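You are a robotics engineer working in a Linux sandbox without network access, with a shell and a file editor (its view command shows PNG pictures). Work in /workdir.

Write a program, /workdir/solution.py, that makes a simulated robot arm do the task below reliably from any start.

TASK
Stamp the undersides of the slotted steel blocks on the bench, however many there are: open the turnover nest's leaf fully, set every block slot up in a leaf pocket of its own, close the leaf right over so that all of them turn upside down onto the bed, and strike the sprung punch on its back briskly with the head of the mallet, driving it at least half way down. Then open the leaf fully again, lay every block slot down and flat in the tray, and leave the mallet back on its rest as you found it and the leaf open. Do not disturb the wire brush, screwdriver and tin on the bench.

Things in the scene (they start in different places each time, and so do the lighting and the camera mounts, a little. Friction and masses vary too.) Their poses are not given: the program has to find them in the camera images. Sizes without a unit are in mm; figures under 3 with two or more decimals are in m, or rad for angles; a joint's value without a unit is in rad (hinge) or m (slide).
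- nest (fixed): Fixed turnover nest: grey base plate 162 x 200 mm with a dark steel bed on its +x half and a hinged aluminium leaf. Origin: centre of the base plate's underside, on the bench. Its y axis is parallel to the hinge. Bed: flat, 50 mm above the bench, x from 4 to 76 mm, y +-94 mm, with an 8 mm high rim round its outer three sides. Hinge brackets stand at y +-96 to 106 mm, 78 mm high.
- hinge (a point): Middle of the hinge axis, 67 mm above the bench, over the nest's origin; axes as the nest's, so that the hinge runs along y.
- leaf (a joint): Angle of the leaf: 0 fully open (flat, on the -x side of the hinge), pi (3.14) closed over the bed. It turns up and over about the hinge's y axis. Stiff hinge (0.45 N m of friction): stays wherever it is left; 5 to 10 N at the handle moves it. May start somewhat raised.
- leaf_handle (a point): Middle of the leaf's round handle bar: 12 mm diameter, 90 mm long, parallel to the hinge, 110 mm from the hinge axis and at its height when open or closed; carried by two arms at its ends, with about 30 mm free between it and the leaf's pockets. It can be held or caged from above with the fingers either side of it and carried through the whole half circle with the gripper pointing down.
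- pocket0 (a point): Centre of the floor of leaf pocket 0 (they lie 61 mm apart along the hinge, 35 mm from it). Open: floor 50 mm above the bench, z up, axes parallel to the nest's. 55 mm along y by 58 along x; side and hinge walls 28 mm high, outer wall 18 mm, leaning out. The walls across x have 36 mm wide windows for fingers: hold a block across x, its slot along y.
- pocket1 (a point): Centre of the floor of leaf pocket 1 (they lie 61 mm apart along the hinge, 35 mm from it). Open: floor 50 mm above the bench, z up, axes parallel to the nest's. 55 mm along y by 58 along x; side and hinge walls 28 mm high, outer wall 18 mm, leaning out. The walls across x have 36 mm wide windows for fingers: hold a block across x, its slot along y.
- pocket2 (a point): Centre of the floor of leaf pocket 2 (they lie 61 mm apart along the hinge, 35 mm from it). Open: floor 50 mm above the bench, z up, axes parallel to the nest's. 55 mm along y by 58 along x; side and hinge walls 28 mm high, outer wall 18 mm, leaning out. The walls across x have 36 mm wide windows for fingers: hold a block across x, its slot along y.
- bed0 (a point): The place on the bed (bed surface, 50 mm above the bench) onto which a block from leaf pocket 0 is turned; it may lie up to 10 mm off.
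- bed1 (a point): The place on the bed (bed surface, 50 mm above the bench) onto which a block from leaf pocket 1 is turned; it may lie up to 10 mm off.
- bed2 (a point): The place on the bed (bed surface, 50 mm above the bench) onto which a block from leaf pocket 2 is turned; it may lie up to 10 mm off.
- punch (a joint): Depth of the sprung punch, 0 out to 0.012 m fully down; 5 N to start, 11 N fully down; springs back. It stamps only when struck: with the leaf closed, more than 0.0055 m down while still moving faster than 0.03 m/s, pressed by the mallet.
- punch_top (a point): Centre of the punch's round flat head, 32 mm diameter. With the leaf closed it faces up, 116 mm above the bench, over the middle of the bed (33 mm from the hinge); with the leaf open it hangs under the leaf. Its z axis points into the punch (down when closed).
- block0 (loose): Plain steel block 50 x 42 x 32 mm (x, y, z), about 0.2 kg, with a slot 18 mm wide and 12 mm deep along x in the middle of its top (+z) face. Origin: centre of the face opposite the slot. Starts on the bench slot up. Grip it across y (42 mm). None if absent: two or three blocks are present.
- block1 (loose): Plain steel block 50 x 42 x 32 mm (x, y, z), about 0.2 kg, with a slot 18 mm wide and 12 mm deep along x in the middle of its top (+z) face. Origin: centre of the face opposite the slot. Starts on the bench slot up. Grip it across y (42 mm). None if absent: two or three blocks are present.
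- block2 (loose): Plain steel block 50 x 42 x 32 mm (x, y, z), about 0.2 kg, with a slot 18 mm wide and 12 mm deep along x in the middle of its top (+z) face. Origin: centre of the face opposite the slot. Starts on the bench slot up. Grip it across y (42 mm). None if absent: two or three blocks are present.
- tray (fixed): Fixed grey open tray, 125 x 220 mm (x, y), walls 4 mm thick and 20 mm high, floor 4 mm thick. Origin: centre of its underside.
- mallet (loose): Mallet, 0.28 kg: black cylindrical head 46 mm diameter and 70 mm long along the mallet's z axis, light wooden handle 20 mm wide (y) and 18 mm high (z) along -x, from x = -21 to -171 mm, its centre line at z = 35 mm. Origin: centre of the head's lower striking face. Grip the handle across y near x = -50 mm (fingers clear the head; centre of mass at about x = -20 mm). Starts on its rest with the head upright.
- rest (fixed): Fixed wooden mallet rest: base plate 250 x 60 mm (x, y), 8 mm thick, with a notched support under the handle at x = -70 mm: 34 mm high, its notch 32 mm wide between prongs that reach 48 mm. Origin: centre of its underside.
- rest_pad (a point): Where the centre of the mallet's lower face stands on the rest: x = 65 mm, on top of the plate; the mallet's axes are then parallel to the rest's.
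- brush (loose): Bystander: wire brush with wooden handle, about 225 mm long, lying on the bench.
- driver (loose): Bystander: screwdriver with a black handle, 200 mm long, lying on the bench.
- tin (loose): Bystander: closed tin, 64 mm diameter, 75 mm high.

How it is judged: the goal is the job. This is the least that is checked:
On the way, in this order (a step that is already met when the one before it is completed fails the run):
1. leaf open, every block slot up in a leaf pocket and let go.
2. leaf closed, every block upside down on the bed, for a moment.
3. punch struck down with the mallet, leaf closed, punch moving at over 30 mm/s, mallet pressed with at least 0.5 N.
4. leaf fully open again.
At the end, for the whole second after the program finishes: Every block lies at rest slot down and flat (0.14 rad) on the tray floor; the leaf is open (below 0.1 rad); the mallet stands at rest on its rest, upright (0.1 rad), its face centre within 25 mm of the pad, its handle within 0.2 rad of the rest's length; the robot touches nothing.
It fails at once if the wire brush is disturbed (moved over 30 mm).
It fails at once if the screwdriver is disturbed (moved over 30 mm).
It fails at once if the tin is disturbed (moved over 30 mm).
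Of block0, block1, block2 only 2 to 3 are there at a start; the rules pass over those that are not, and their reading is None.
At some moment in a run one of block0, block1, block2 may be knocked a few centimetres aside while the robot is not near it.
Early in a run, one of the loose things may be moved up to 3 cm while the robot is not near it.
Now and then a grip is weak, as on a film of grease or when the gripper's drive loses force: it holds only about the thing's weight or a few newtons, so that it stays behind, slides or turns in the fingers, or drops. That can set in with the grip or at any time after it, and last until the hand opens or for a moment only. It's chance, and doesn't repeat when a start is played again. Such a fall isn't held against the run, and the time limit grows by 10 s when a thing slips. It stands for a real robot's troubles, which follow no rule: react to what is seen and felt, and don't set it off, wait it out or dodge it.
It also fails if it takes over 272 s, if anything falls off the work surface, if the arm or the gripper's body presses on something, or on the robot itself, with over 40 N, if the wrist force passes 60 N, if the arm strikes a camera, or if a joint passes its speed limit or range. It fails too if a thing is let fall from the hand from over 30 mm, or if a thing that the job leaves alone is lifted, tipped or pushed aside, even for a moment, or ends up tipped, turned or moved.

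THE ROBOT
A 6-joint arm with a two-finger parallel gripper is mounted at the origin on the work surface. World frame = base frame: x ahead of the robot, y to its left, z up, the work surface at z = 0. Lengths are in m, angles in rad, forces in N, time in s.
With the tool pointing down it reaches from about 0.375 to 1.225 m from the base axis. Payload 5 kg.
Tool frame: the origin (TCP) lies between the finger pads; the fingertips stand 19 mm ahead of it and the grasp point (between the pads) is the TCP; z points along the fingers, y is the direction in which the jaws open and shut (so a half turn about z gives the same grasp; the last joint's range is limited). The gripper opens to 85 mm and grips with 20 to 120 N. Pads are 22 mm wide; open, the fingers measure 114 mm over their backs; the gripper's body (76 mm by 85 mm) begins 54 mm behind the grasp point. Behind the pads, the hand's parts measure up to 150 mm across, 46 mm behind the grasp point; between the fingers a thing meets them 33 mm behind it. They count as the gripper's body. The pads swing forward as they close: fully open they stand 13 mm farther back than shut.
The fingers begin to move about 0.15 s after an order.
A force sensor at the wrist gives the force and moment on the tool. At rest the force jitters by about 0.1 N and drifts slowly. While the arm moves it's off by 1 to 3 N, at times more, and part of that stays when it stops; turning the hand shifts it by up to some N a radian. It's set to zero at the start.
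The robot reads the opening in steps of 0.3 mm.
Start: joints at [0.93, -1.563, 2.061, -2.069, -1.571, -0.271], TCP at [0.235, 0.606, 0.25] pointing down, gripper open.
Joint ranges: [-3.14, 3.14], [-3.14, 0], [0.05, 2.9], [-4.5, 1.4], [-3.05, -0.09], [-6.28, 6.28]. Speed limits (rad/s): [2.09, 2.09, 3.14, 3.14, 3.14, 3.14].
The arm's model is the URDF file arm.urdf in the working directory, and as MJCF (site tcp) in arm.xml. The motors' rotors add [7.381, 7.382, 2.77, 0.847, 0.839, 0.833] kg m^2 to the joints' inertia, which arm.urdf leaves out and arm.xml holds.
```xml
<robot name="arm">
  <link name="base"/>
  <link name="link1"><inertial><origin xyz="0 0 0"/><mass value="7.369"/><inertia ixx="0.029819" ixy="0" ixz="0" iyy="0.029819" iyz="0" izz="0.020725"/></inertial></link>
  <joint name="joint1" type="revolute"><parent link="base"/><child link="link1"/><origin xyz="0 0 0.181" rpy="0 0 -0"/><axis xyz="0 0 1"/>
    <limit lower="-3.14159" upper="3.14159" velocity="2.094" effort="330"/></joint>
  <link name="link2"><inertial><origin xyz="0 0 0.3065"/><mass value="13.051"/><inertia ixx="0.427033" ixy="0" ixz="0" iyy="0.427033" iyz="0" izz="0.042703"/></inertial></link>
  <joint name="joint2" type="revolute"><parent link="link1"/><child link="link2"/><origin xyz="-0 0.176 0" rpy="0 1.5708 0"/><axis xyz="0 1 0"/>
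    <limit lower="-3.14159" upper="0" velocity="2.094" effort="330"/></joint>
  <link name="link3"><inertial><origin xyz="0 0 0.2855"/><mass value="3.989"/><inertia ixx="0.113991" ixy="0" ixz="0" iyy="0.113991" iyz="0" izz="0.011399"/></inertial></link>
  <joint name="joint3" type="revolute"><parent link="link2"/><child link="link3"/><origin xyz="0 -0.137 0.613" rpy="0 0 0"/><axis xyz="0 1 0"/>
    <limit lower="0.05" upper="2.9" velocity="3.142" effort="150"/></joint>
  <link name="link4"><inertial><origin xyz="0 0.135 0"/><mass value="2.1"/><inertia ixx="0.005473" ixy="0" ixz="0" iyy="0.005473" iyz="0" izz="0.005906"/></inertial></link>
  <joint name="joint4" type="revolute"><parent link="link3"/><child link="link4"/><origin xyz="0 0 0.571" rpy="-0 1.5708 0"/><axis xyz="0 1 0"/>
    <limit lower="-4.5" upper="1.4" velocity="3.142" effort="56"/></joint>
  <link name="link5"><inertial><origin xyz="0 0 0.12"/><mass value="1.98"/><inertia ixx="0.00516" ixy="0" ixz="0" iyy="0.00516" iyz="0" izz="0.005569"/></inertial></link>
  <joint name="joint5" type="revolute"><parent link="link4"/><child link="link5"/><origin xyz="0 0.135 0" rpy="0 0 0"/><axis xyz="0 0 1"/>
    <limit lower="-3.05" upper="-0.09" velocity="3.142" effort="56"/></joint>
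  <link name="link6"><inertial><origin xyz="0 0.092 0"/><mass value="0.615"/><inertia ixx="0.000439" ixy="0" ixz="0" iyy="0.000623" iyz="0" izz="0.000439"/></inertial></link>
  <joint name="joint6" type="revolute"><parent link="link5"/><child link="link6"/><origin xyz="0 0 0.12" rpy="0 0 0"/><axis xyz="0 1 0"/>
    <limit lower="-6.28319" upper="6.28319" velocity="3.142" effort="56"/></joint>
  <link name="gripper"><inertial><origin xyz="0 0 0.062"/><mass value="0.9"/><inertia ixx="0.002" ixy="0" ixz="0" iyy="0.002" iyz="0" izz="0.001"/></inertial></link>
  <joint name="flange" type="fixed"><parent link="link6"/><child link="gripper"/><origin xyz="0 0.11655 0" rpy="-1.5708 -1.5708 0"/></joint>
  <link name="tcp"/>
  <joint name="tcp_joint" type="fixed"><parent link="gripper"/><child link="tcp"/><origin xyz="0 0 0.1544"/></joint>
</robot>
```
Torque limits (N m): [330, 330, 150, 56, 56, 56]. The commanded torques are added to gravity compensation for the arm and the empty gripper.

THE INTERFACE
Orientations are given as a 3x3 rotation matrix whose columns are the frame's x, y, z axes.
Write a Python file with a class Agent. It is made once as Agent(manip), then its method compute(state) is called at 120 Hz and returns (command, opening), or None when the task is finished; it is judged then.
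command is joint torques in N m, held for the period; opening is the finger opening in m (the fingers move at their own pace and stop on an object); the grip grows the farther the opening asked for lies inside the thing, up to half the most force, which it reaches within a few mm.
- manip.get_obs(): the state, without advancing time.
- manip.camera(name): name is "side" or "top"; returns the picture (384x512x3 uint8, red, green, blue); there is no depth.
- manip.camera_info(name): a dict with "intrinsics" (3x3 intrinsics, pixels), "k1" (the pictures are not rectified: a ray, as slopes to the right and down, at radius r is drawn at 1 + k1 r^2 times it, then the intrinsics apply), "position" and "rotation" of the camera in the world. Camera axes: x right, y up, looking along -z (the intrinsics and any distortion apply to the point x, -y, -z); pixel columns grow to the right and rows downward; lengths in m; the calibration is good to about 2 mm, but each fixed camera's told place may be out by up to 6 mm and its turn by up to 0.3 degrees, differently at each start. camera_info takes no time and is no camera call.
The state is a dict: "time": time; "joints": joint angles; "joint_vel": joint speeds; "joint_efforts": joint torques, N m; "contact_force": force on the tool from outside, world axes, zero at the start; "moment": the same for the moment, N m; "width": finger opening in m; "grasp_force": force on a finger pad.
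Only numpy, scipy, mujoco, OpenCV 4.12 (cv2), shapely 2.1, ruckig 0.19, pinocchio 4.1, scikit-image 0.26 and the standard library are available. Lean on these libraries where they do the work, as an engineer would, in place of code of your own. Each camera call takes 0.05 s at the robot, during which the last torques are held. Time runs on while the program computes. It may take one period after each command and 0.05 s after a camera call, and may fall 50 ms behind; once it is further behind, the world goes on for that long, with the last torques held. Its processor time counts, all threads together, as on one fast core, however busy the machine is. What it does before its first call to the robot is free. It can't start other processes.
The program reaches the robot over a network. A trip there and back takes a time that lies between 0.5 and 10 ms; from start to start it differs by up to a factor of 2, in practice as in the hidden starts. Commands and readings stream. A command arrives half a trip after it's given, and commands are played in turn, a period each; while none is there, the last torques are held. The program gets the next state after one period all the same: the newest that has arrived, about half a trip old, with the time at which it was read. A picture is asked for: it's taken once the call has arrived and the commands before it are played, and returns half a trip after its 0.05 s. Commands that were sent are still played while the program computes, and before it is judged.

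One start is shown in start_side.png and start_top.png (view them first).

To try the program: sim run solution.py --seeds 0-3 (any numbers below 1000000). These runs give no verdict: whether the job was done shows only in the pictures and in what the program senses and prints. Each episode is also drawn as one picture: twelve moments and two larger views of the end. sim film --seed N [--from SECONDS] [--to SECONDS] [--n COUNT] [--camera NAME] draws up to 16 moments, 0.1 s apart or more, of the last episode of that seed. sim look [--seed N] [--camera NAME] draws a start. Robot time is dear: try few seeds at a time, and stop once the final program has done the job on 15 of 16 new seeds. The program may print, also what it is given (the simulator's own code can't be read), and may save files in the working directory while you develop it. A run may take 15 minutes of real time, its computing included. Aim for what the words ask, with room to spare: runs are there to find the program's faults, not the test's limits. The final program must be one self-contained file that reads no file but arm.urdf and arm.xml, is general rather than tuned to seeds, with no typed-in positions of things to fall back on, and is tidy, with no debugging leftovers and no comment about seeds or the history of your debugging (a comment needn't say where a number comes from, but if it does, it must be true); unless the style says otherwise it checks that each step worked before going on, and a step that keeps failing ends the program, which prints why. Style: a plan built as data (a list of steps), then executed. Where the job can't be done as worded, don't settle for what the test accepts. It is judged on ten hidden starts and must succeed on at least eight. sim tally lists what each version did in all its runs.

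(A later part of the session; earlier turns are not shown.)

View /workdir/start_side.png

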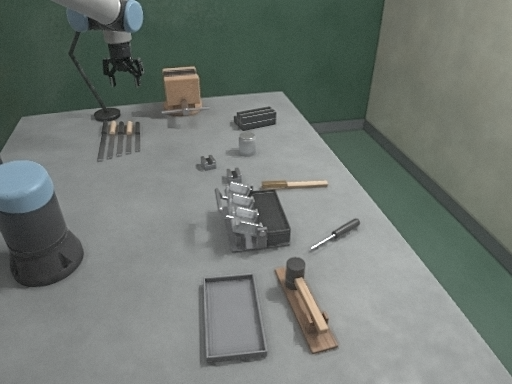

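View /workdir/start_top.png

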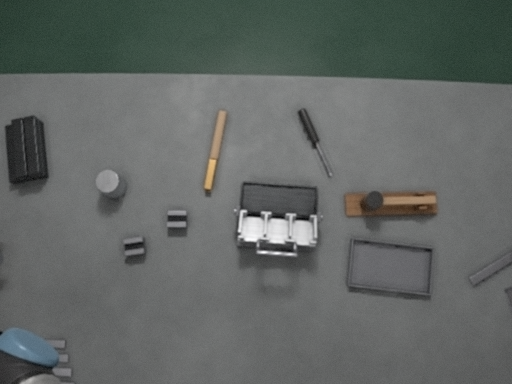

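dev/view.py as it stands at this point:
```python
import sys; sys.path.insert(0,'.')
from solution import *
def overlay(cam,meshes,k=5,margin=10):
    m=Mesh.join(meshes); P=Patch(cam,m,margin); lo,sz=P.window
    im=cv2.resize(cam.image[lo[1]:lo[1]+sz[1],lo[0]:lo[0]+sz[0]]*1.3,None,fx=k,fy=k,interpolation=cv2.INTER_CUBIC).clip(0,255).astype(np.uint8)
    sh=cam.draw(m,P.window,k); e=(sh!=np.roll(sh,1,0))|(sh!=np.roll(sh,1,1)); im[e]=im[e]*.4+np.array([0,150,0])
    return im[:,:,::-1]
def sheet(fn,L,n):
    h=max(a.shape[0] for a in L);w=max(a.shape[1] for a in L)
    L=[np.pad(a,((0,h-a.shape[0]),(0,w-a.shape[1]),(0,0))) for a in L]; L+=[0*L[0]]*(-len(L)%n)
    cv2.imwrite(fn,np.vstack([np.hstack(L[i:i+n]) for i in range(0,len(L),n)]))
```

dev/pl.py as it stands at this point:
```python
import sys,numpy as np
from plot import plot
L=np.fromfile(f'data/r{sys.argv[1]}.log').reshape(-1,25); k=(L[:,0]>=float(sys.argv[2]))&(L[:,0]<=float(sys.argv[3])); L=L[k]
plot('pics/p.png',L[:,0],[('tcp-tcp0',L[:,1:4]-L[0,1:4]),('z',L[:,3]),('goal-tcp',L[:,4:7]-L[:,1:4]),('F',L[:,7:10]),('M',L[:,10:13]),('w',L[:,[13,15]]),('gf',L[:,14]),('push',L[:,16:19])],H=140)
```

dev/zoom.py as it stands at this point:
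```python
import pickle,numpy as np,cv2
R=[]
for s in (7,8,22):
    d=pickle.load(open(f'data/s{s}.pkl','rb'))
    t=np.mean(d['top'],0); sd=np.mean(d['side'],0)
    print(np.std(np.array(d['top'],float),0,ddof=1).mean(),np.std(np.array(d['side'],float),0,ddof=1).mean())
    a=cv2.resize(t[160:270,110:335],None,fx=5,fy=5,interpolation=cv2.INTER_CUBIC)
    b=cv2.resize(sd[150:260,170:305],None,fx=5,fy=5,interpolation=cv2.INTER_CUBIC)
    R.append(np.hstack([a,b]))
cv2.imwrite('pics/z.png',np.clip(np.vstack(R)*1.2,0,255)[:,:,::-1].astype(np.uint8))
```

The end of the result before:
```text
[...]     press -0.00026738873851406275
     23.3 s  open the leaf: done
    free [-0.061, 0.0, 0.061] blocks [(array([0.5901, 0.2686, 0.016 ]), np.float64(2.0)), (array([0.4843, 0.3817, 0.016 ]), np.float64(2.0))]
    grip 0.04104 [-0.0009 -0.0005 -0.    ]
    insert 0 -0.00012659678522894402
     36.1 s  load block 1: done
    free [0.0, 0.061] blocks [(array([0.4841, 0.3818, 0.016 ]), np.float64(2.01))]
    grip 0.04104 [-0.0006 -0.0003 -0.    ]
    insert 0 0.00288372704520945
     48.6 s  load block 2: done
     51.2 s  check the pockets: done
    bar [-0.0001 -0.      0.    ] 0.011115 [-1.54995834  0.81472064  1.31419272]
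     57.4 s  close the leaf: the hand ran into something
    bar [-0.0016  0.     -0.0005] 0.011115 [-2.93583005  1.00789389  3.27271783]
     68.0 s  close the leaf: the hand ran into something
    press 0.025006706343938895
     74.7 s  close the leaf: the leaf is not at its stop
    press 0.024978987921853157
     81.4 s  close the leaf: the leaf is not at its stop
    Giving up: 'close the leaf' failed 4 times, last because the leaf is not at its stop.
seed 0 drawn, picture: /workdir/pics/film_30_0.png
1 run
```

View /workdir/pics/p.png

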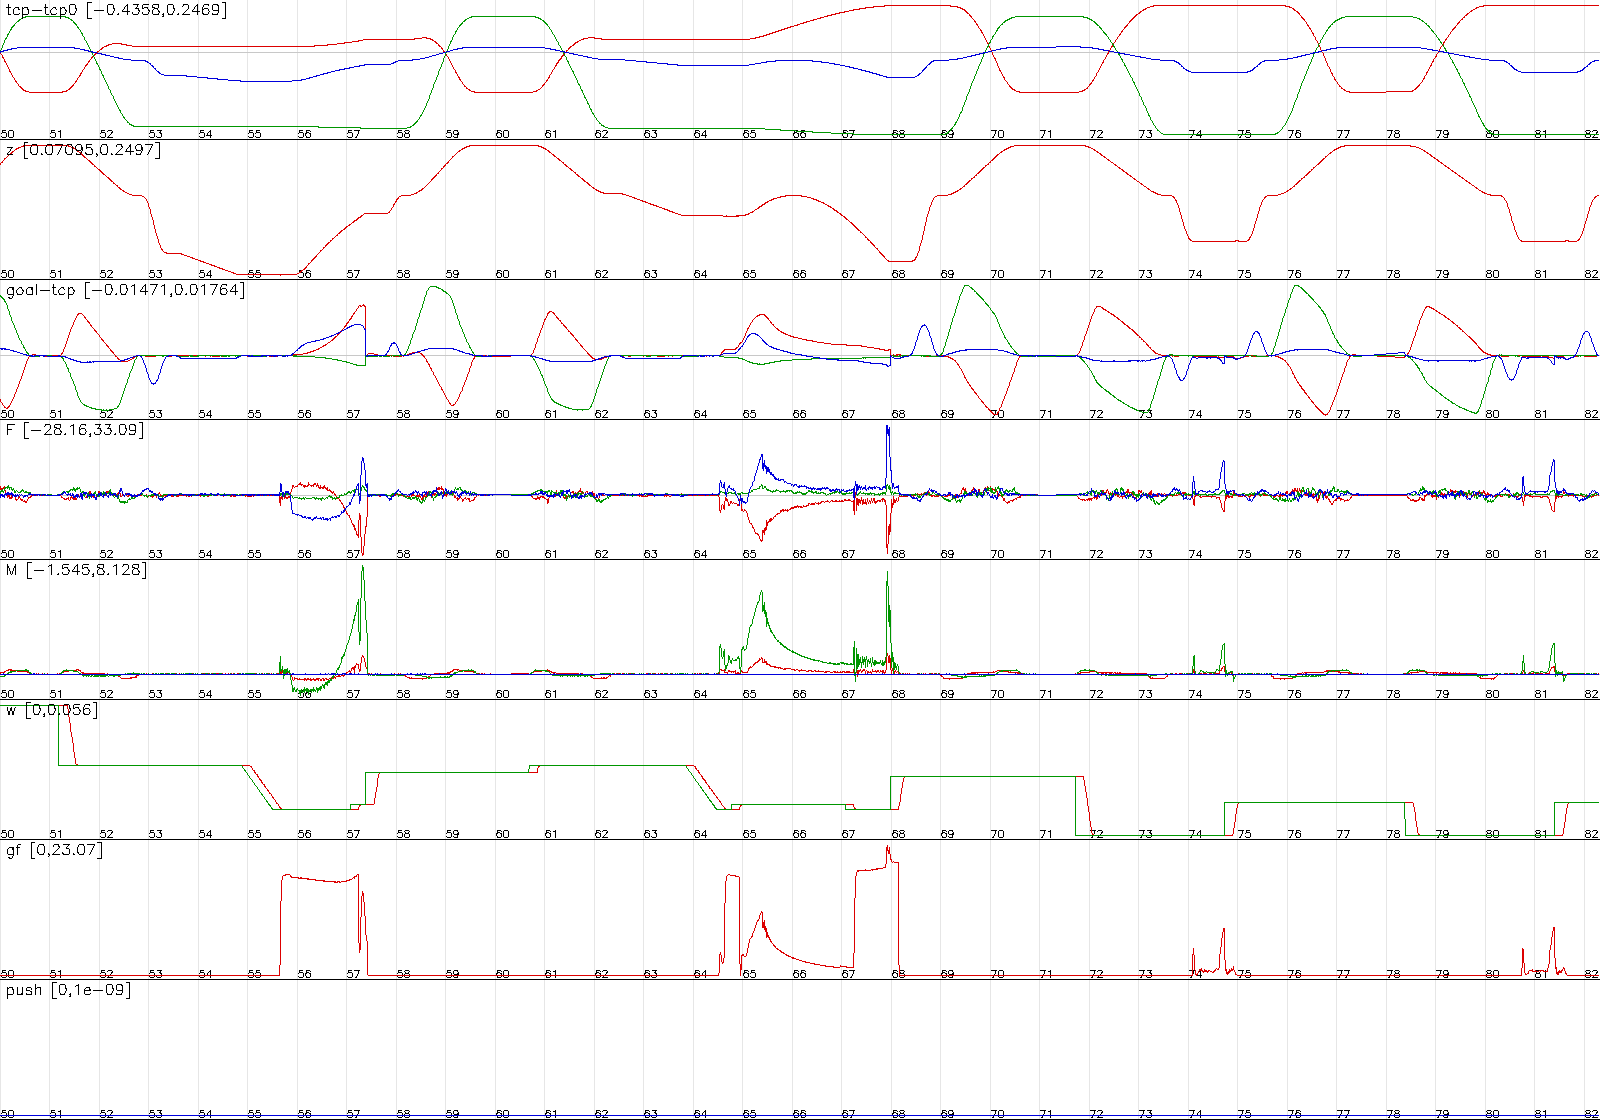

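```bash
cd /workdir; cat > dev/vp.py <<'E'
import sys,pickle; from view import *
def pics(s):
    f=open(f'data/r{s}.pic','rb'); L=[]
    while True:
        try: L.append(pickle.load(f))
        except EOFError: return L
def scene(d):
    class M:
        def camera_info(s,n): return d['info'][n]
    sc=Scene(M()); sc.top.image=d['top'].astype(np.float32); sc.side.image=d['side'].astype(np.float32)
    sc.top.position,sc.side.position=d['pos']; sc.light=d['light']
    sc.nest,sc.tray,sc.rest=[None if f is None else Frame(*f) for f in d['fr']]; return sc
if __name__=='__main__':
    P=pics(sys.argv[1]); print([round(d['t']) for d in P]); out=[]; wide=sys.argv[2]=='w'
    for i in map(int,sys.argv[3:]):
        sc=scene(P[i]); c=scene(P[-1]).nest.point(0,0,.05)
        for cam,(w,h) in ((sc.top,(190,75) if wide else (60,55)),(sc.side,(90,110) if wide else (70,55))):
            u,v=cam.project(c)[0].astype(int); v+=45*(wide and cam is sc.side); k=3 if wide else 6
            im=cv2.resize(cam.image[max(v-h,0):v+h,u-w:u+w]*1.25,None,fx=k,fy=k,interpolation=cv2.INTER_CUBIC).clip(0,255).astype(np.uint8)[:,:,::-1].copy()
            cv2.putText(im,str(round(P[i]['t'])),(5,20),0,.7,(0,255,255)); out.append(im)
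    H=max(a.shape[0] for a in out); out=[np.pad(a,((0,H-a.shape[0]),(0,0),(0,0))) for a in out]
    sheet('pics/z.png',[np.hstack(out[i:i+2]) for i in range(0,len(out),2)],1)
E
python dev/vp.py 0 n 3 4 5
```

View /workdir/pics/z.png

```text
[0, 26, 39, 51, 60, 71, 78]
```

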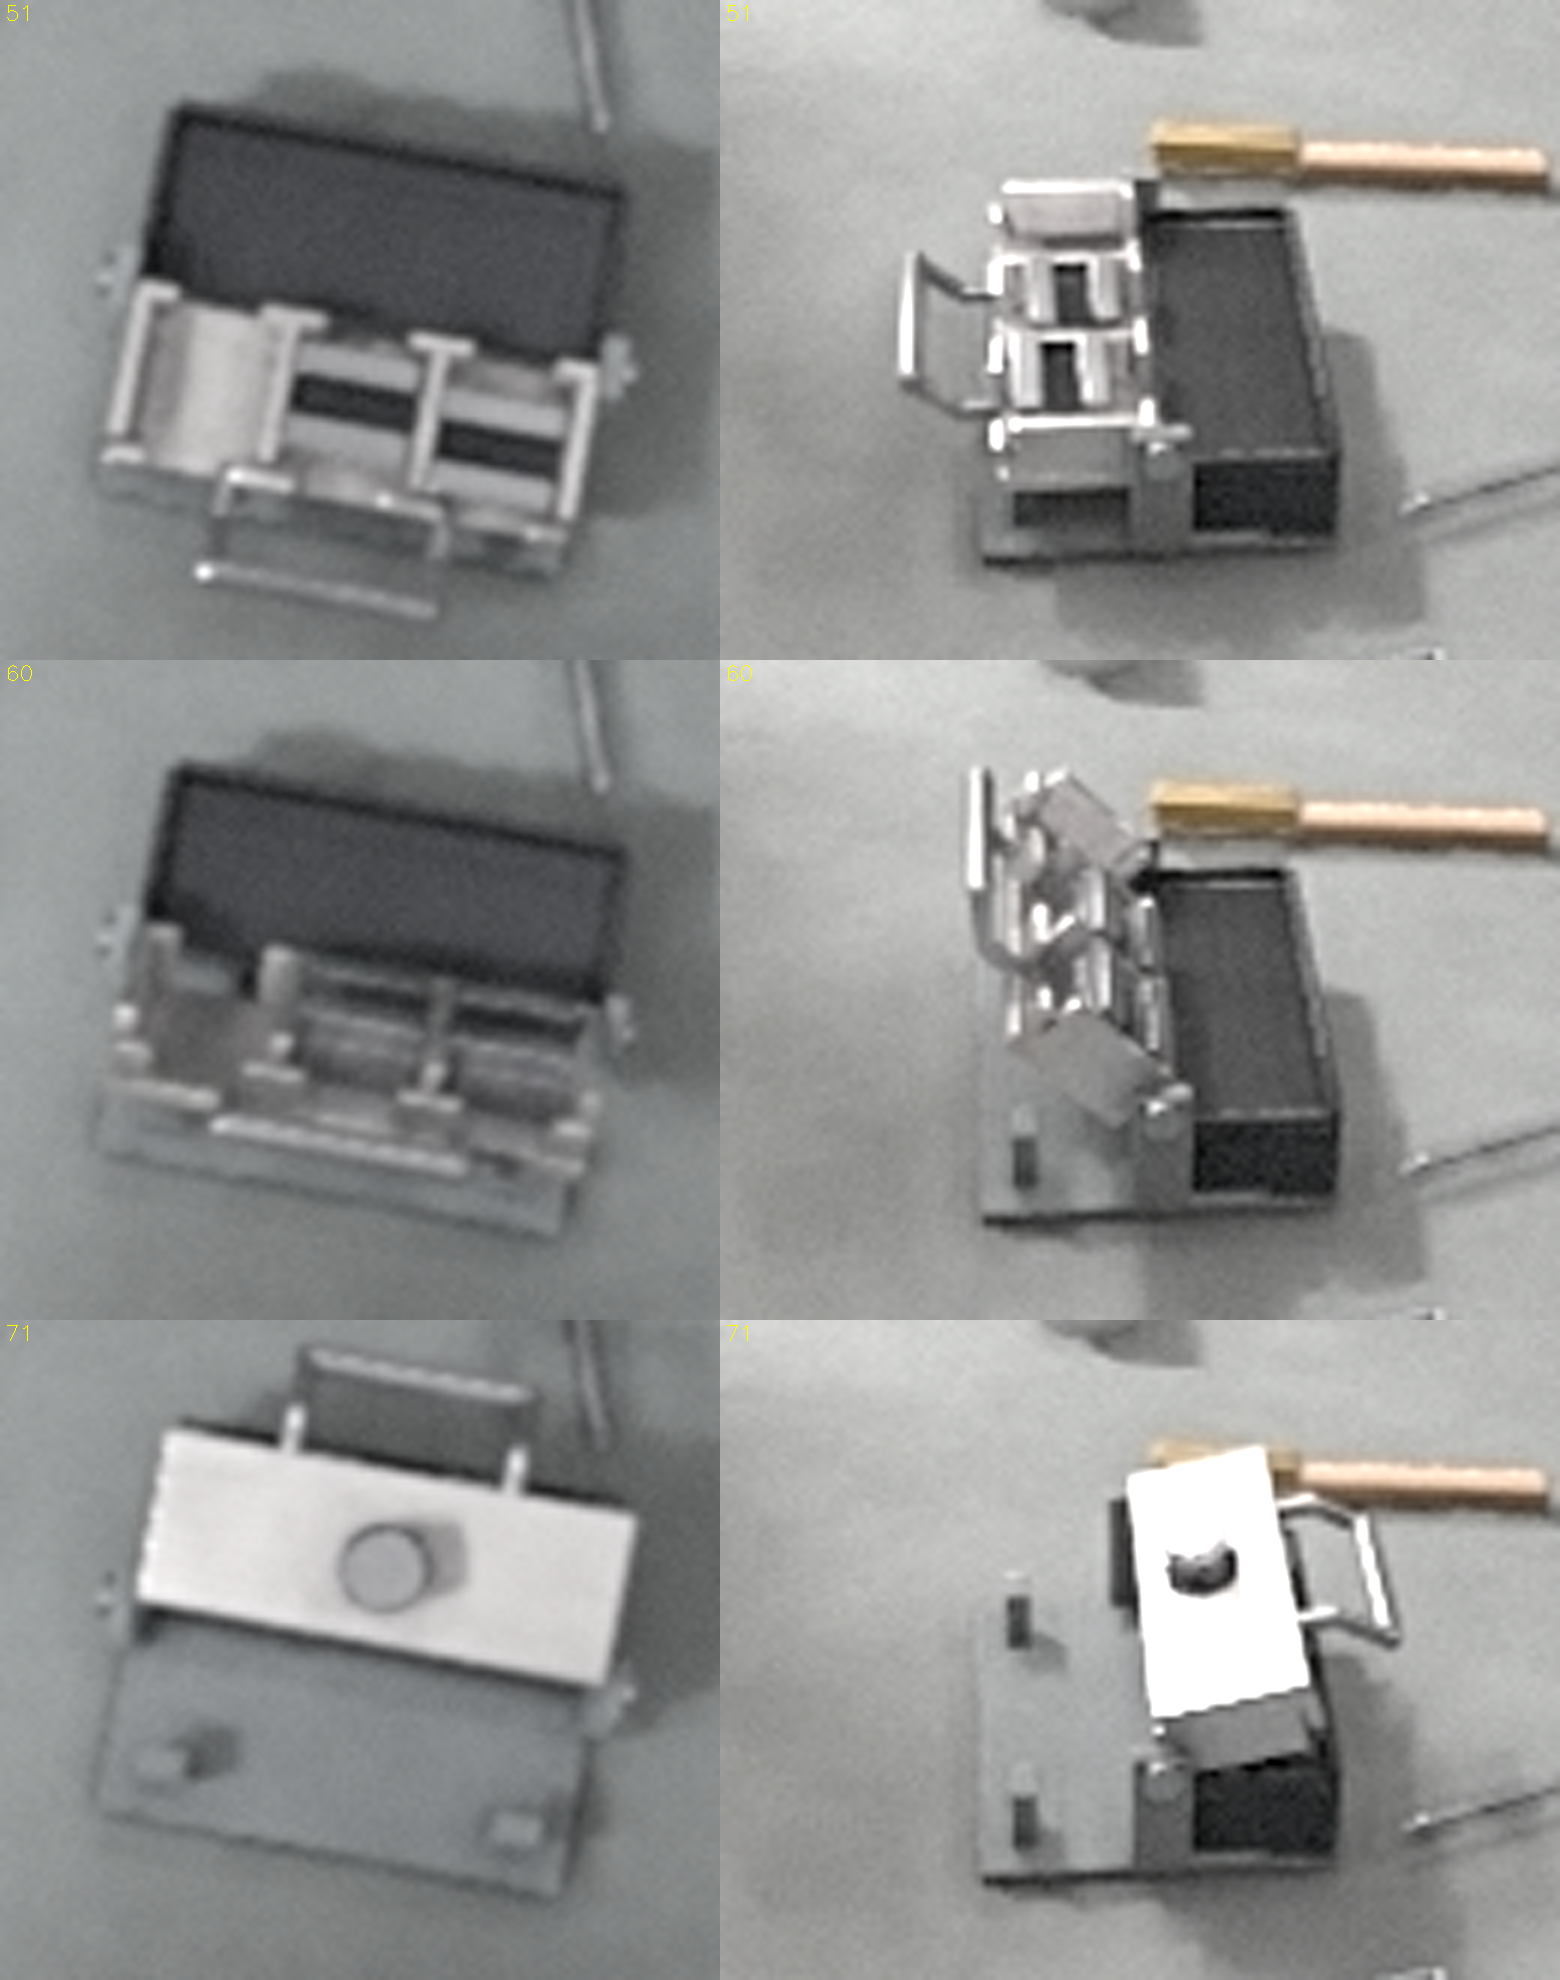

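```bash
cd /workdir; python dev/pl.py 0 45.5 49.5; sim film --seed 0 --from 65.6 --to 68 --n 12; python - <<'E'
import cv2
im=cv2.imread('/workdir/pics/part_0_1.png'); print(None if im is None else im.shape)
E
ls pics | grep part
```

View /workdir/pics/p.png

```text
picture: /workdir/pics/part_1_0.png
None
part_0_0.png
part_1_0.png
[ WARN:0@0.008] global loadsave.cpp:275 findDecoder imread_('/workdir/pics/part_0_1.png'): can't open/read file: check file path/integrity
```

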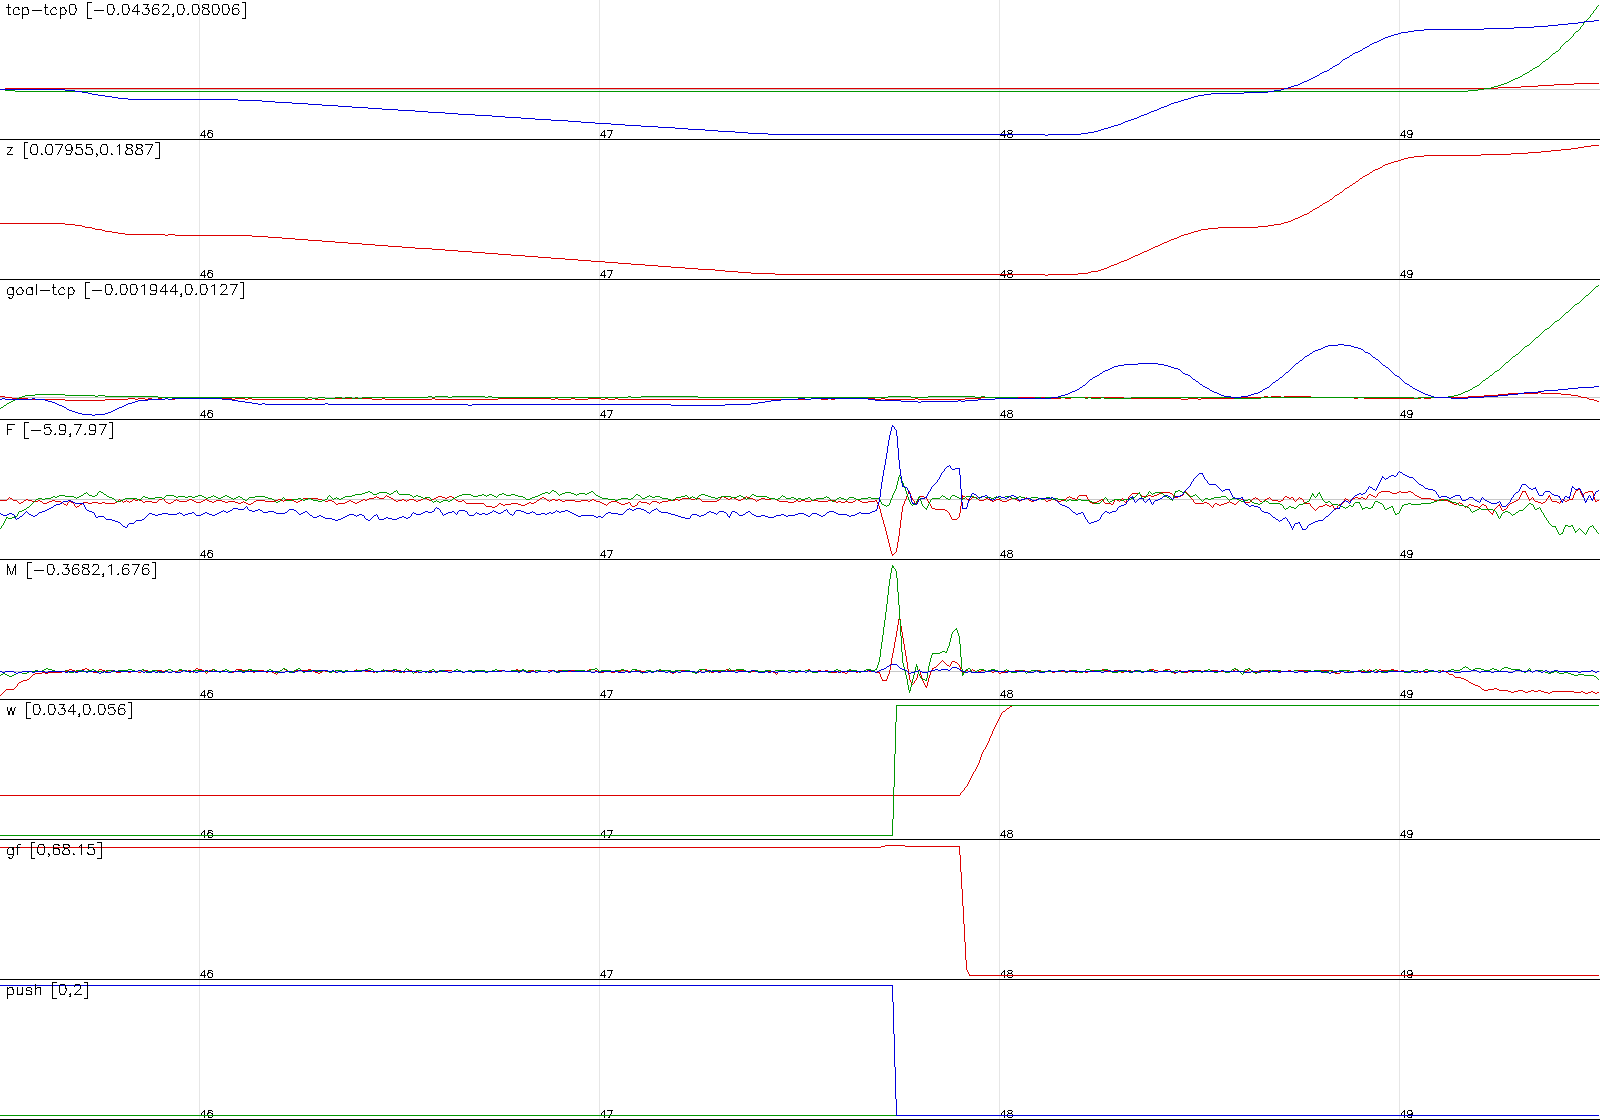

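View /workdir/pics/part_1_0.png

```bash
cd /workdir; python - <<'E'
import sys; sys.path.insert(0,'dev')
from vp import *
for d in pics(0)[1:]:
    sc=scene(d); sc.find_leaf(); print(d['t'],sc.leaf_angle)
    if 30<d['t']<55:
        for y in ROWS[:2]:
            b,e=sc.fit_block([*sc.nest.point(-.035,y)[:2],sc.nest.yaw+QUARTER],BED_Z); print('  ',sc.nest.local(b.centre),e)
L=np.fromfile('data/r0.log').reshape(-1,25)
for a,b in ((30,34),(42,46.5)):
  k=(L[:,0]>a)&(L[:,0]<b); print(np.round(L[k][::24][:,[0,3,9,13,14]],4))
E
```

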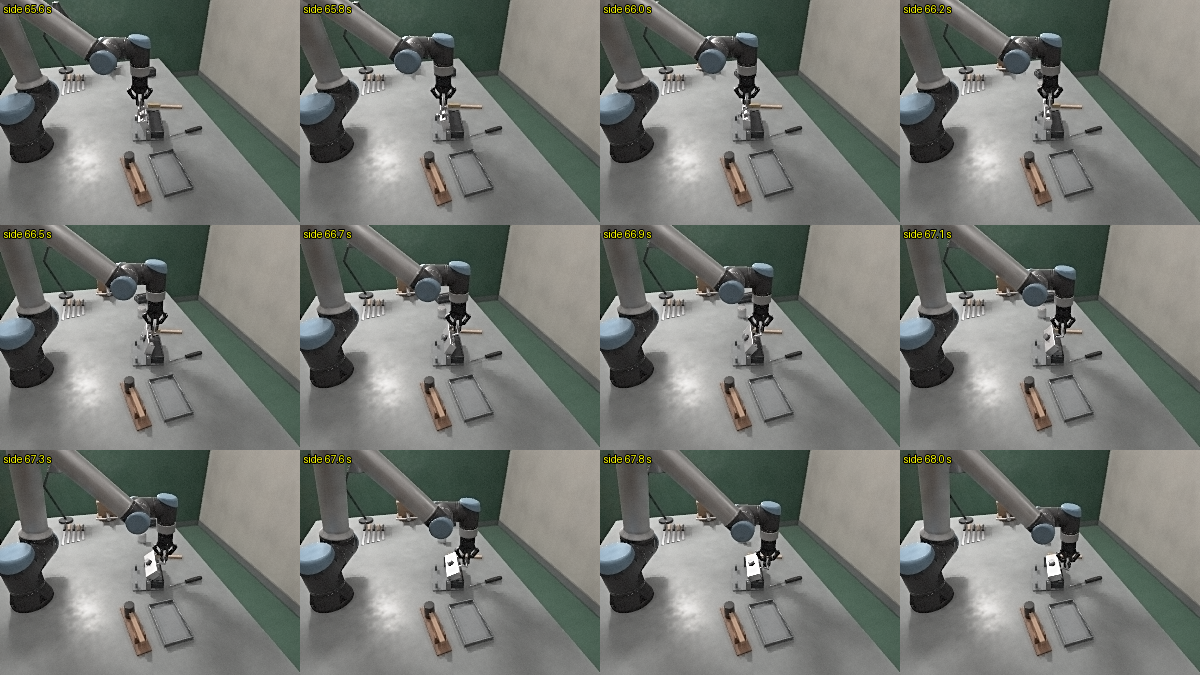

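```text
25.6917 0.0
38.6 0.0
   [-0.03350313 -0.06088113  0.066     ] 0.34139237
   [-0.04540818 -0.01675753  0.066     ] 0.6473506
50.9667 0.0
   [-0.04068994 -0.06217244  0.066     ] 0.40666124
   [-0.0327712   0.00147864  0.066     ] 0.34126565
59.9667 0.8355365778435366
70.975 2.9954853380210857
77.6417 2.9954853380210857
[[ 3.00083e+01  2.70000e-02  3.27400e-01  5.98000e-02  0.00000e+00]
 [ 3.02083e+01  2.70000e-02 -8.65000e-02  5.39000e-02  0.00000e+00]
 [ 3.04083e+01  2.70000e-02  2.22000e-01  4.79000e-02  0.00000e+00]
 [ 3.06083e+01  2.67000e-02  7.91160e+00  4.19000e-02  6.42780e+00]
 [ 3.08083e+01  2.69000e-02  4.08120e+00  4.10000e-02  6.10747e+01]
 [ 3.10083e+01  2.70000e-02 -1.23060e+00  4.10000e-02  6.06433e+01]
 [ 3.12083e+01  4.61000e-02 -4.49300e+00  4.10000e-02  6.08597e+01]
 [ 3.14083e+01  1.03200e-01  5.79100e-01  4.10000e-02  6.08485e+01]
 [ 3.16083e+01  1.22900e-01 -1.90650e+00  4.10000e-02  6.08536e+01]
 [ 3.18083e+01  1.22800e-01 -2.48980e+00  4.10000e-02  6.08598e+01]
 [ 3.20083e+01  1.22700e-01 -1.74790e+00  4.10000e-02  6.08644e+01]
 [ 3.22083e+01  1.22700e-01 -2.86890e+00  4.10000e-02  6.08719e+01]
 [ 3.24083e+01  1.22700e-01 -2.44830e+00  4.10000e-02  6.08751e+01]
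 [ 3.26083e+01  1.22700e-01 -2.00270e+00  4.10000e-02  6.08630e+01]
 [ 3.28083e+01  1.22800e-01 -2.37730e+00  4.10000e-02  6.08513e+01]
 [ 3.30083e+01  1.18100e-01 -2.59820e+00  4.10000e-02  6.08512e+01]
 [ 3.32083e+01  1.12800e-01 -2.42510e+00  4.10000e-02  6.08458e+01]
 [ 3.34083e+01  1.11900e-01 -2.07300e+00  4.10000e-02  6.08449e+01]
 [ 3.36083e+01  1.07000e-01 -2.34380e+00  4.10000e-02  6.08459e+01]
 [ 3.38083e+01  1.02100e-01 -1.93200e+00  4.10000e-02  6.08456e+01]]
[[ 4.20083e+01  3.55000e-02  1.78500e-01  6.01000e-02  0.00000e+00]
 [ 4.22083e+01  3.05000e-02  3.44700e-01  6.01000e-02  0.00000e+00]
 [ 4.24083e+01  2.70000e-02  4.32000e-02  6.01000e-02  0.00000e+00]
 [ 4.26083e+01  2.70000e-02  3.17700e-01  5.90000e-02  0.00000e+00]
 [ 4.28083e+01  2.70000e-02  3.11600e-01  5.30000e-02  0.00000e+00]
 [ 4.30083e+01  2.69000e-02  1.33000e-01  4.70000e-02  0.00000e+00]
 [ 4.32083e+01  2.68000e-02  9.27410e+00  4.16000e-02  2.91428e+01]
 [ 4.34083e+01  2.70000e-02  2.81170e+00  4.10000e-02  6.13158e+01]
 [ 4.36083e+01  2.71000e-02 -2.09870e+00  4.10000e-02  6.08145e+01]
 [ 4.38083e+01  5.29000e-02 -2.54320e+00  4.10000e-02  6.07938e+01]
 [ 4.40083e+01  1.09000e-01  7.42900e-01  4.10000e-02  6.07856e+01]
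 [ 4.42083e+01  1.23300e-01 -1.73870e+00  4.10000e-02  6.07897e+01]
 [ 4.44083e+01  1.23200e-01 -2.73180e+00  4.10000e-02  6.07910e+01]
 [ 4.46083e+01  1.23200e-01 -1.56640e+00  4.10000e-02  6.07939e+01]
 [ 4.48083e+01  1.23000e-01 -3.35490e+00  4.10000e-02  6.07959e+01]
 [ 4.50083e+01  1.23100e-01 -7.87100e-01  4.10000e-02  6.07978e+01]
 [ 4.52083e+01  1.23100e-01 -5.73100e-01  4.16000e-02  1.95442e+01]
 [ 4.54083e+01  1.23200e-01 -2.53190e+00  4.08000e-02  6.69032e+01]
 [ 4.56083e+01  1.23200e-01 -1.26110e+00  4.08000e-02  6.69033e+01]
 [ 4.58083e+01  1.14100e-01 -2.87940e+00  4.08000e-02  6.69207e+01]
 [ 4.60083e+01  1.13100e-01 -1.50130e+00  4.08000e-02  6.69182e+01]
 [ 4.62083e+01  1.10500e-01 -1.48070e+00  4.08000e-02  6.69181e+01]
 [ 4.64083e+01  1.05500e-01 -1.72090e+00  4.08000e-02  6.69181e+01]]
```

```bash
cd /workdir; cat > dev/turn.py <<'E'
import mujoco,numpy as np,ruckig
from multiprocessing import Pool
def xml(mu,x0):
    def b(x,y,z,e=''): return f'<geom type="box" pos="{sum(x)/2e3} {sum(y)/2e3} {sum(z)/2e3}" size="{(x[1]-x[0])/2e3} {(y[1]-y[0])/2e3} {(z[1]-z[0])/2e3}" {e}/>'
    L='contype="2" conaffinity="0"'
    leaf=b((-68,-2),(-40,40),(-25,-17),L)
    for s in (-1,1):
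        y=sorted((18*s,34*s)); leaf+=b((-6,-2),y,(-17,11),L)+b((-64,-6),sorted((27.5*s,33*s)),(-17,11),L)+f'<geom type="box" pos="-.0685 {s*.026} -.008" size=".002 .008 .0095" euler="0 -17 0" {L}/>'
    B='contype="4" conaffinity="3" density="3550"'
    return f'''<mujoco><option timestep="0.001" cone="elliptic" impratio="10" integrator="implicitfast"/><default><geom friction="{mu}" solref="0.005 1"/></default><worldbody>
    <geom type="plane" size="1 1 1"/>{b((4,80),(-98,98),(0,50))}{b((76,80),(-98,98),(50,58))}
    <body pos="0 0 .067"><joint axis="0 1 0" armature=".01"/>{leaf}</body>
    <body pos="{x0} 0 .0501"><freejoint/>{b((-21,21),(-25,25),(0,20),B)}{b((-21,-9),(-25,25),(20,32),B)}{b((9,21),(-25,25),(20,32),B)}</body>
    </worldbody></mujoco>'''
def run(a):
    mu,w=a; m=mujoco.MjModel.from_xml_string(xml(mu,-.035)); d=mujoco.MjData(m); th=0
    for i in range(int((np.pi/w+1)*1000)):
        v=w*min(1,max(0.15,(np.pi-th)/.5)) if th<np.pi else 0; th+=v*.001
        d.qfrc_applied[0]=np.clip(100*(th-d.qpos[0])+2*(v-d.qvel[0]),-2,2); mujoco.mj_step(m,d)
    R=d.xmat[2].reshape(3,3); c=d.xpos[2]+R[:,2]*.016
    return f'{d.qpos[0]:.2f}/{c[0]*1e3:3.0f}/{R[2,2]:+.1f}'
ws=(.4,.73,1.2,1.8,2.5,3.2,4)
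print('    ',ws)
with Pool(4) as p:
  for mu in (.15,.2,.25,.3,.35,.4,.5,.6,.7,.8,1.): print(mu,*p.map(run,[(mu,w) for w in ws]),sep='   ')
E
python dev/turn.py
```

```text
     (0.4, 0.73, 1.2, 1.8, 2.5, 3.2, 4)
0.15   2.90/ 55/-1.0   2.90/ 55/-1.0   2.90/ 54/-1.0   2.90/ 55/-1.0   2.90/ 55/-1.0   2.90/ 55/-1.0   2.90/ 54/-1.0
0.2   2.90/ 55/-1.0   2.90/ 55/-1.0   2.90/ 55/-1.0   2.90/ 55/-1.0   2.90/ 55/-1.0   2.90/ 55/-1.0   2.90/ 55/-1.0
0.25   2.90/ 55/-1.0   2.90/ 55/-1.0   2.90/ 55/-1.0   2.90/ 55/-1.0   2.90/ 55/-1.0   2.90/ 55/-1.0   2.90/ 55/-1.0
0.3   2.90/ 55/-1.0   2.90/ 55/-1.0   2.90/ 55/-1.0   2.90/ 55/-1.0   2.90/ 55/-1.0   2.90/ 55/-1.0   2.90/ 55/-1.0
0.35   2.90/ 51/-1.0   2.90/ 53/-1.0   2.90/ 54/-1.0   2.90/ 54/-1.0   2.90/ 54/-1.0   2.90/ 53/-1.0   2.90/ 51/-1.0
0.4   2.90/ 48/-1.0   2.90/ 50/-1.0   2.90/ 51/-1.0   2.90/ 51/-1.0   2.90/ 50/-1.0   2.90/ 50/-1.0   2.90/ 48/-1.0
0.5   3.06/ 44/-1.0   3.11/ 43/-1.0   3.14/ 43/-1.0   3.14/ 43/-1.0   3.14/ 43/-1.0   3.14/ 43/-1.0   3.14/ 43/-1.0
0.6   3.06/ 41/-1.0   3.11/ 41/-1.0   3.14/ 41/-1.0   3.14/ 42/-1.0   3.14/ 43/-1.0   3.14/ 43/-1.0   3.14/ 41/-1.0
0.7   3.06/ 39/-1.0   3.11/ 39/-1.0   3.14/ 39/-1.0   3.14/ 38/-1.0   3.14/ 38/-1.0   3.14/ 38/-1.0   3.14/ 37/-1.0
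0.8   3.06/ 37/-1.0   3.11/ 36/-1.0   3.14/ 36/-1.0   3.14/ 36/-1.0   3.14/ 35/-1.0   3.14/ 35/-1.0   3.14/ 35/-1.0
1.0   3.06/ 35/-1.0   3.11/ 35/-1.0   3.14/ 34/-1.0   3.14/ 34/-1.0   3.14/ 34/-1.0   3.14/ 33/-1.0   3.14/ 33/-1.0
```

```bash
cd /workdir; cat > dev/turn2.py <<'E'
from turn import xml
import mujoco,numpy as np,cv2
rows=[]
for mu,w in ((.35,.7),(.35,3.5),(.6,.7)):
    m=mujoco.MjModel.from_xml_string(xml(mu,-.035)); d=mujoco.MjData(m); th=0; ims=[]; nxt=1.8
    for i in range(int((np.pi/w+1)*1000)):
        v=w if th<np.pi else 0; th+=v*.001
        d.qfrc_applied[0]=np.clip(100*(th-d.qpos[0])+2*(v-d.qvel[0]),-2,2); mujoco.mj_step(m,d)
        if th>nxt and len(ims)<10:
            nxt+=.12; im=np.full((330,190,3),255,np.uint8)
            for g in range(1,m.ngeom):
                s=m.geom_size[g]; P=np.array([[a*s[0],0,b*s[2]] for a,b in((1,1),(1,-1),(-1,-1),(-1,1))])@d.geom_xmat[g].reshape(3,3).T+d.geom_xpos[g]
                cv2.polylines(im,[np.c_[40+P[:,0]*1800,330-P[:,2]*1800].astype(np.int32)],True,(0,0,200) if m.geom_bodyid[g]==2 else (0,0,0))
            cv2.putText(im,f'{d.qpos[0]:.2f}',(5,70),0,.5,0); ims.append(im[50:270])
    rows.append(np.hstack(ims))
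cv2.imwrite('pics/z.png',np.vstack(rows))
E
sed -i 's/^ws=/if __name__!="__main__": raise_=0\nws=/; s/^print(.    .,ws)/print(ws)/; s/^with Pool(4) as p:/if __name__=="__main__":\n p=Pool(4)\n if 1:/' dev/turn.py; python dev/turn2.py
```

View /workdir/pics/z.png

```text
(0.4, 0.73, 1.2, 1.8, 2.5, 3.2, 4)
```

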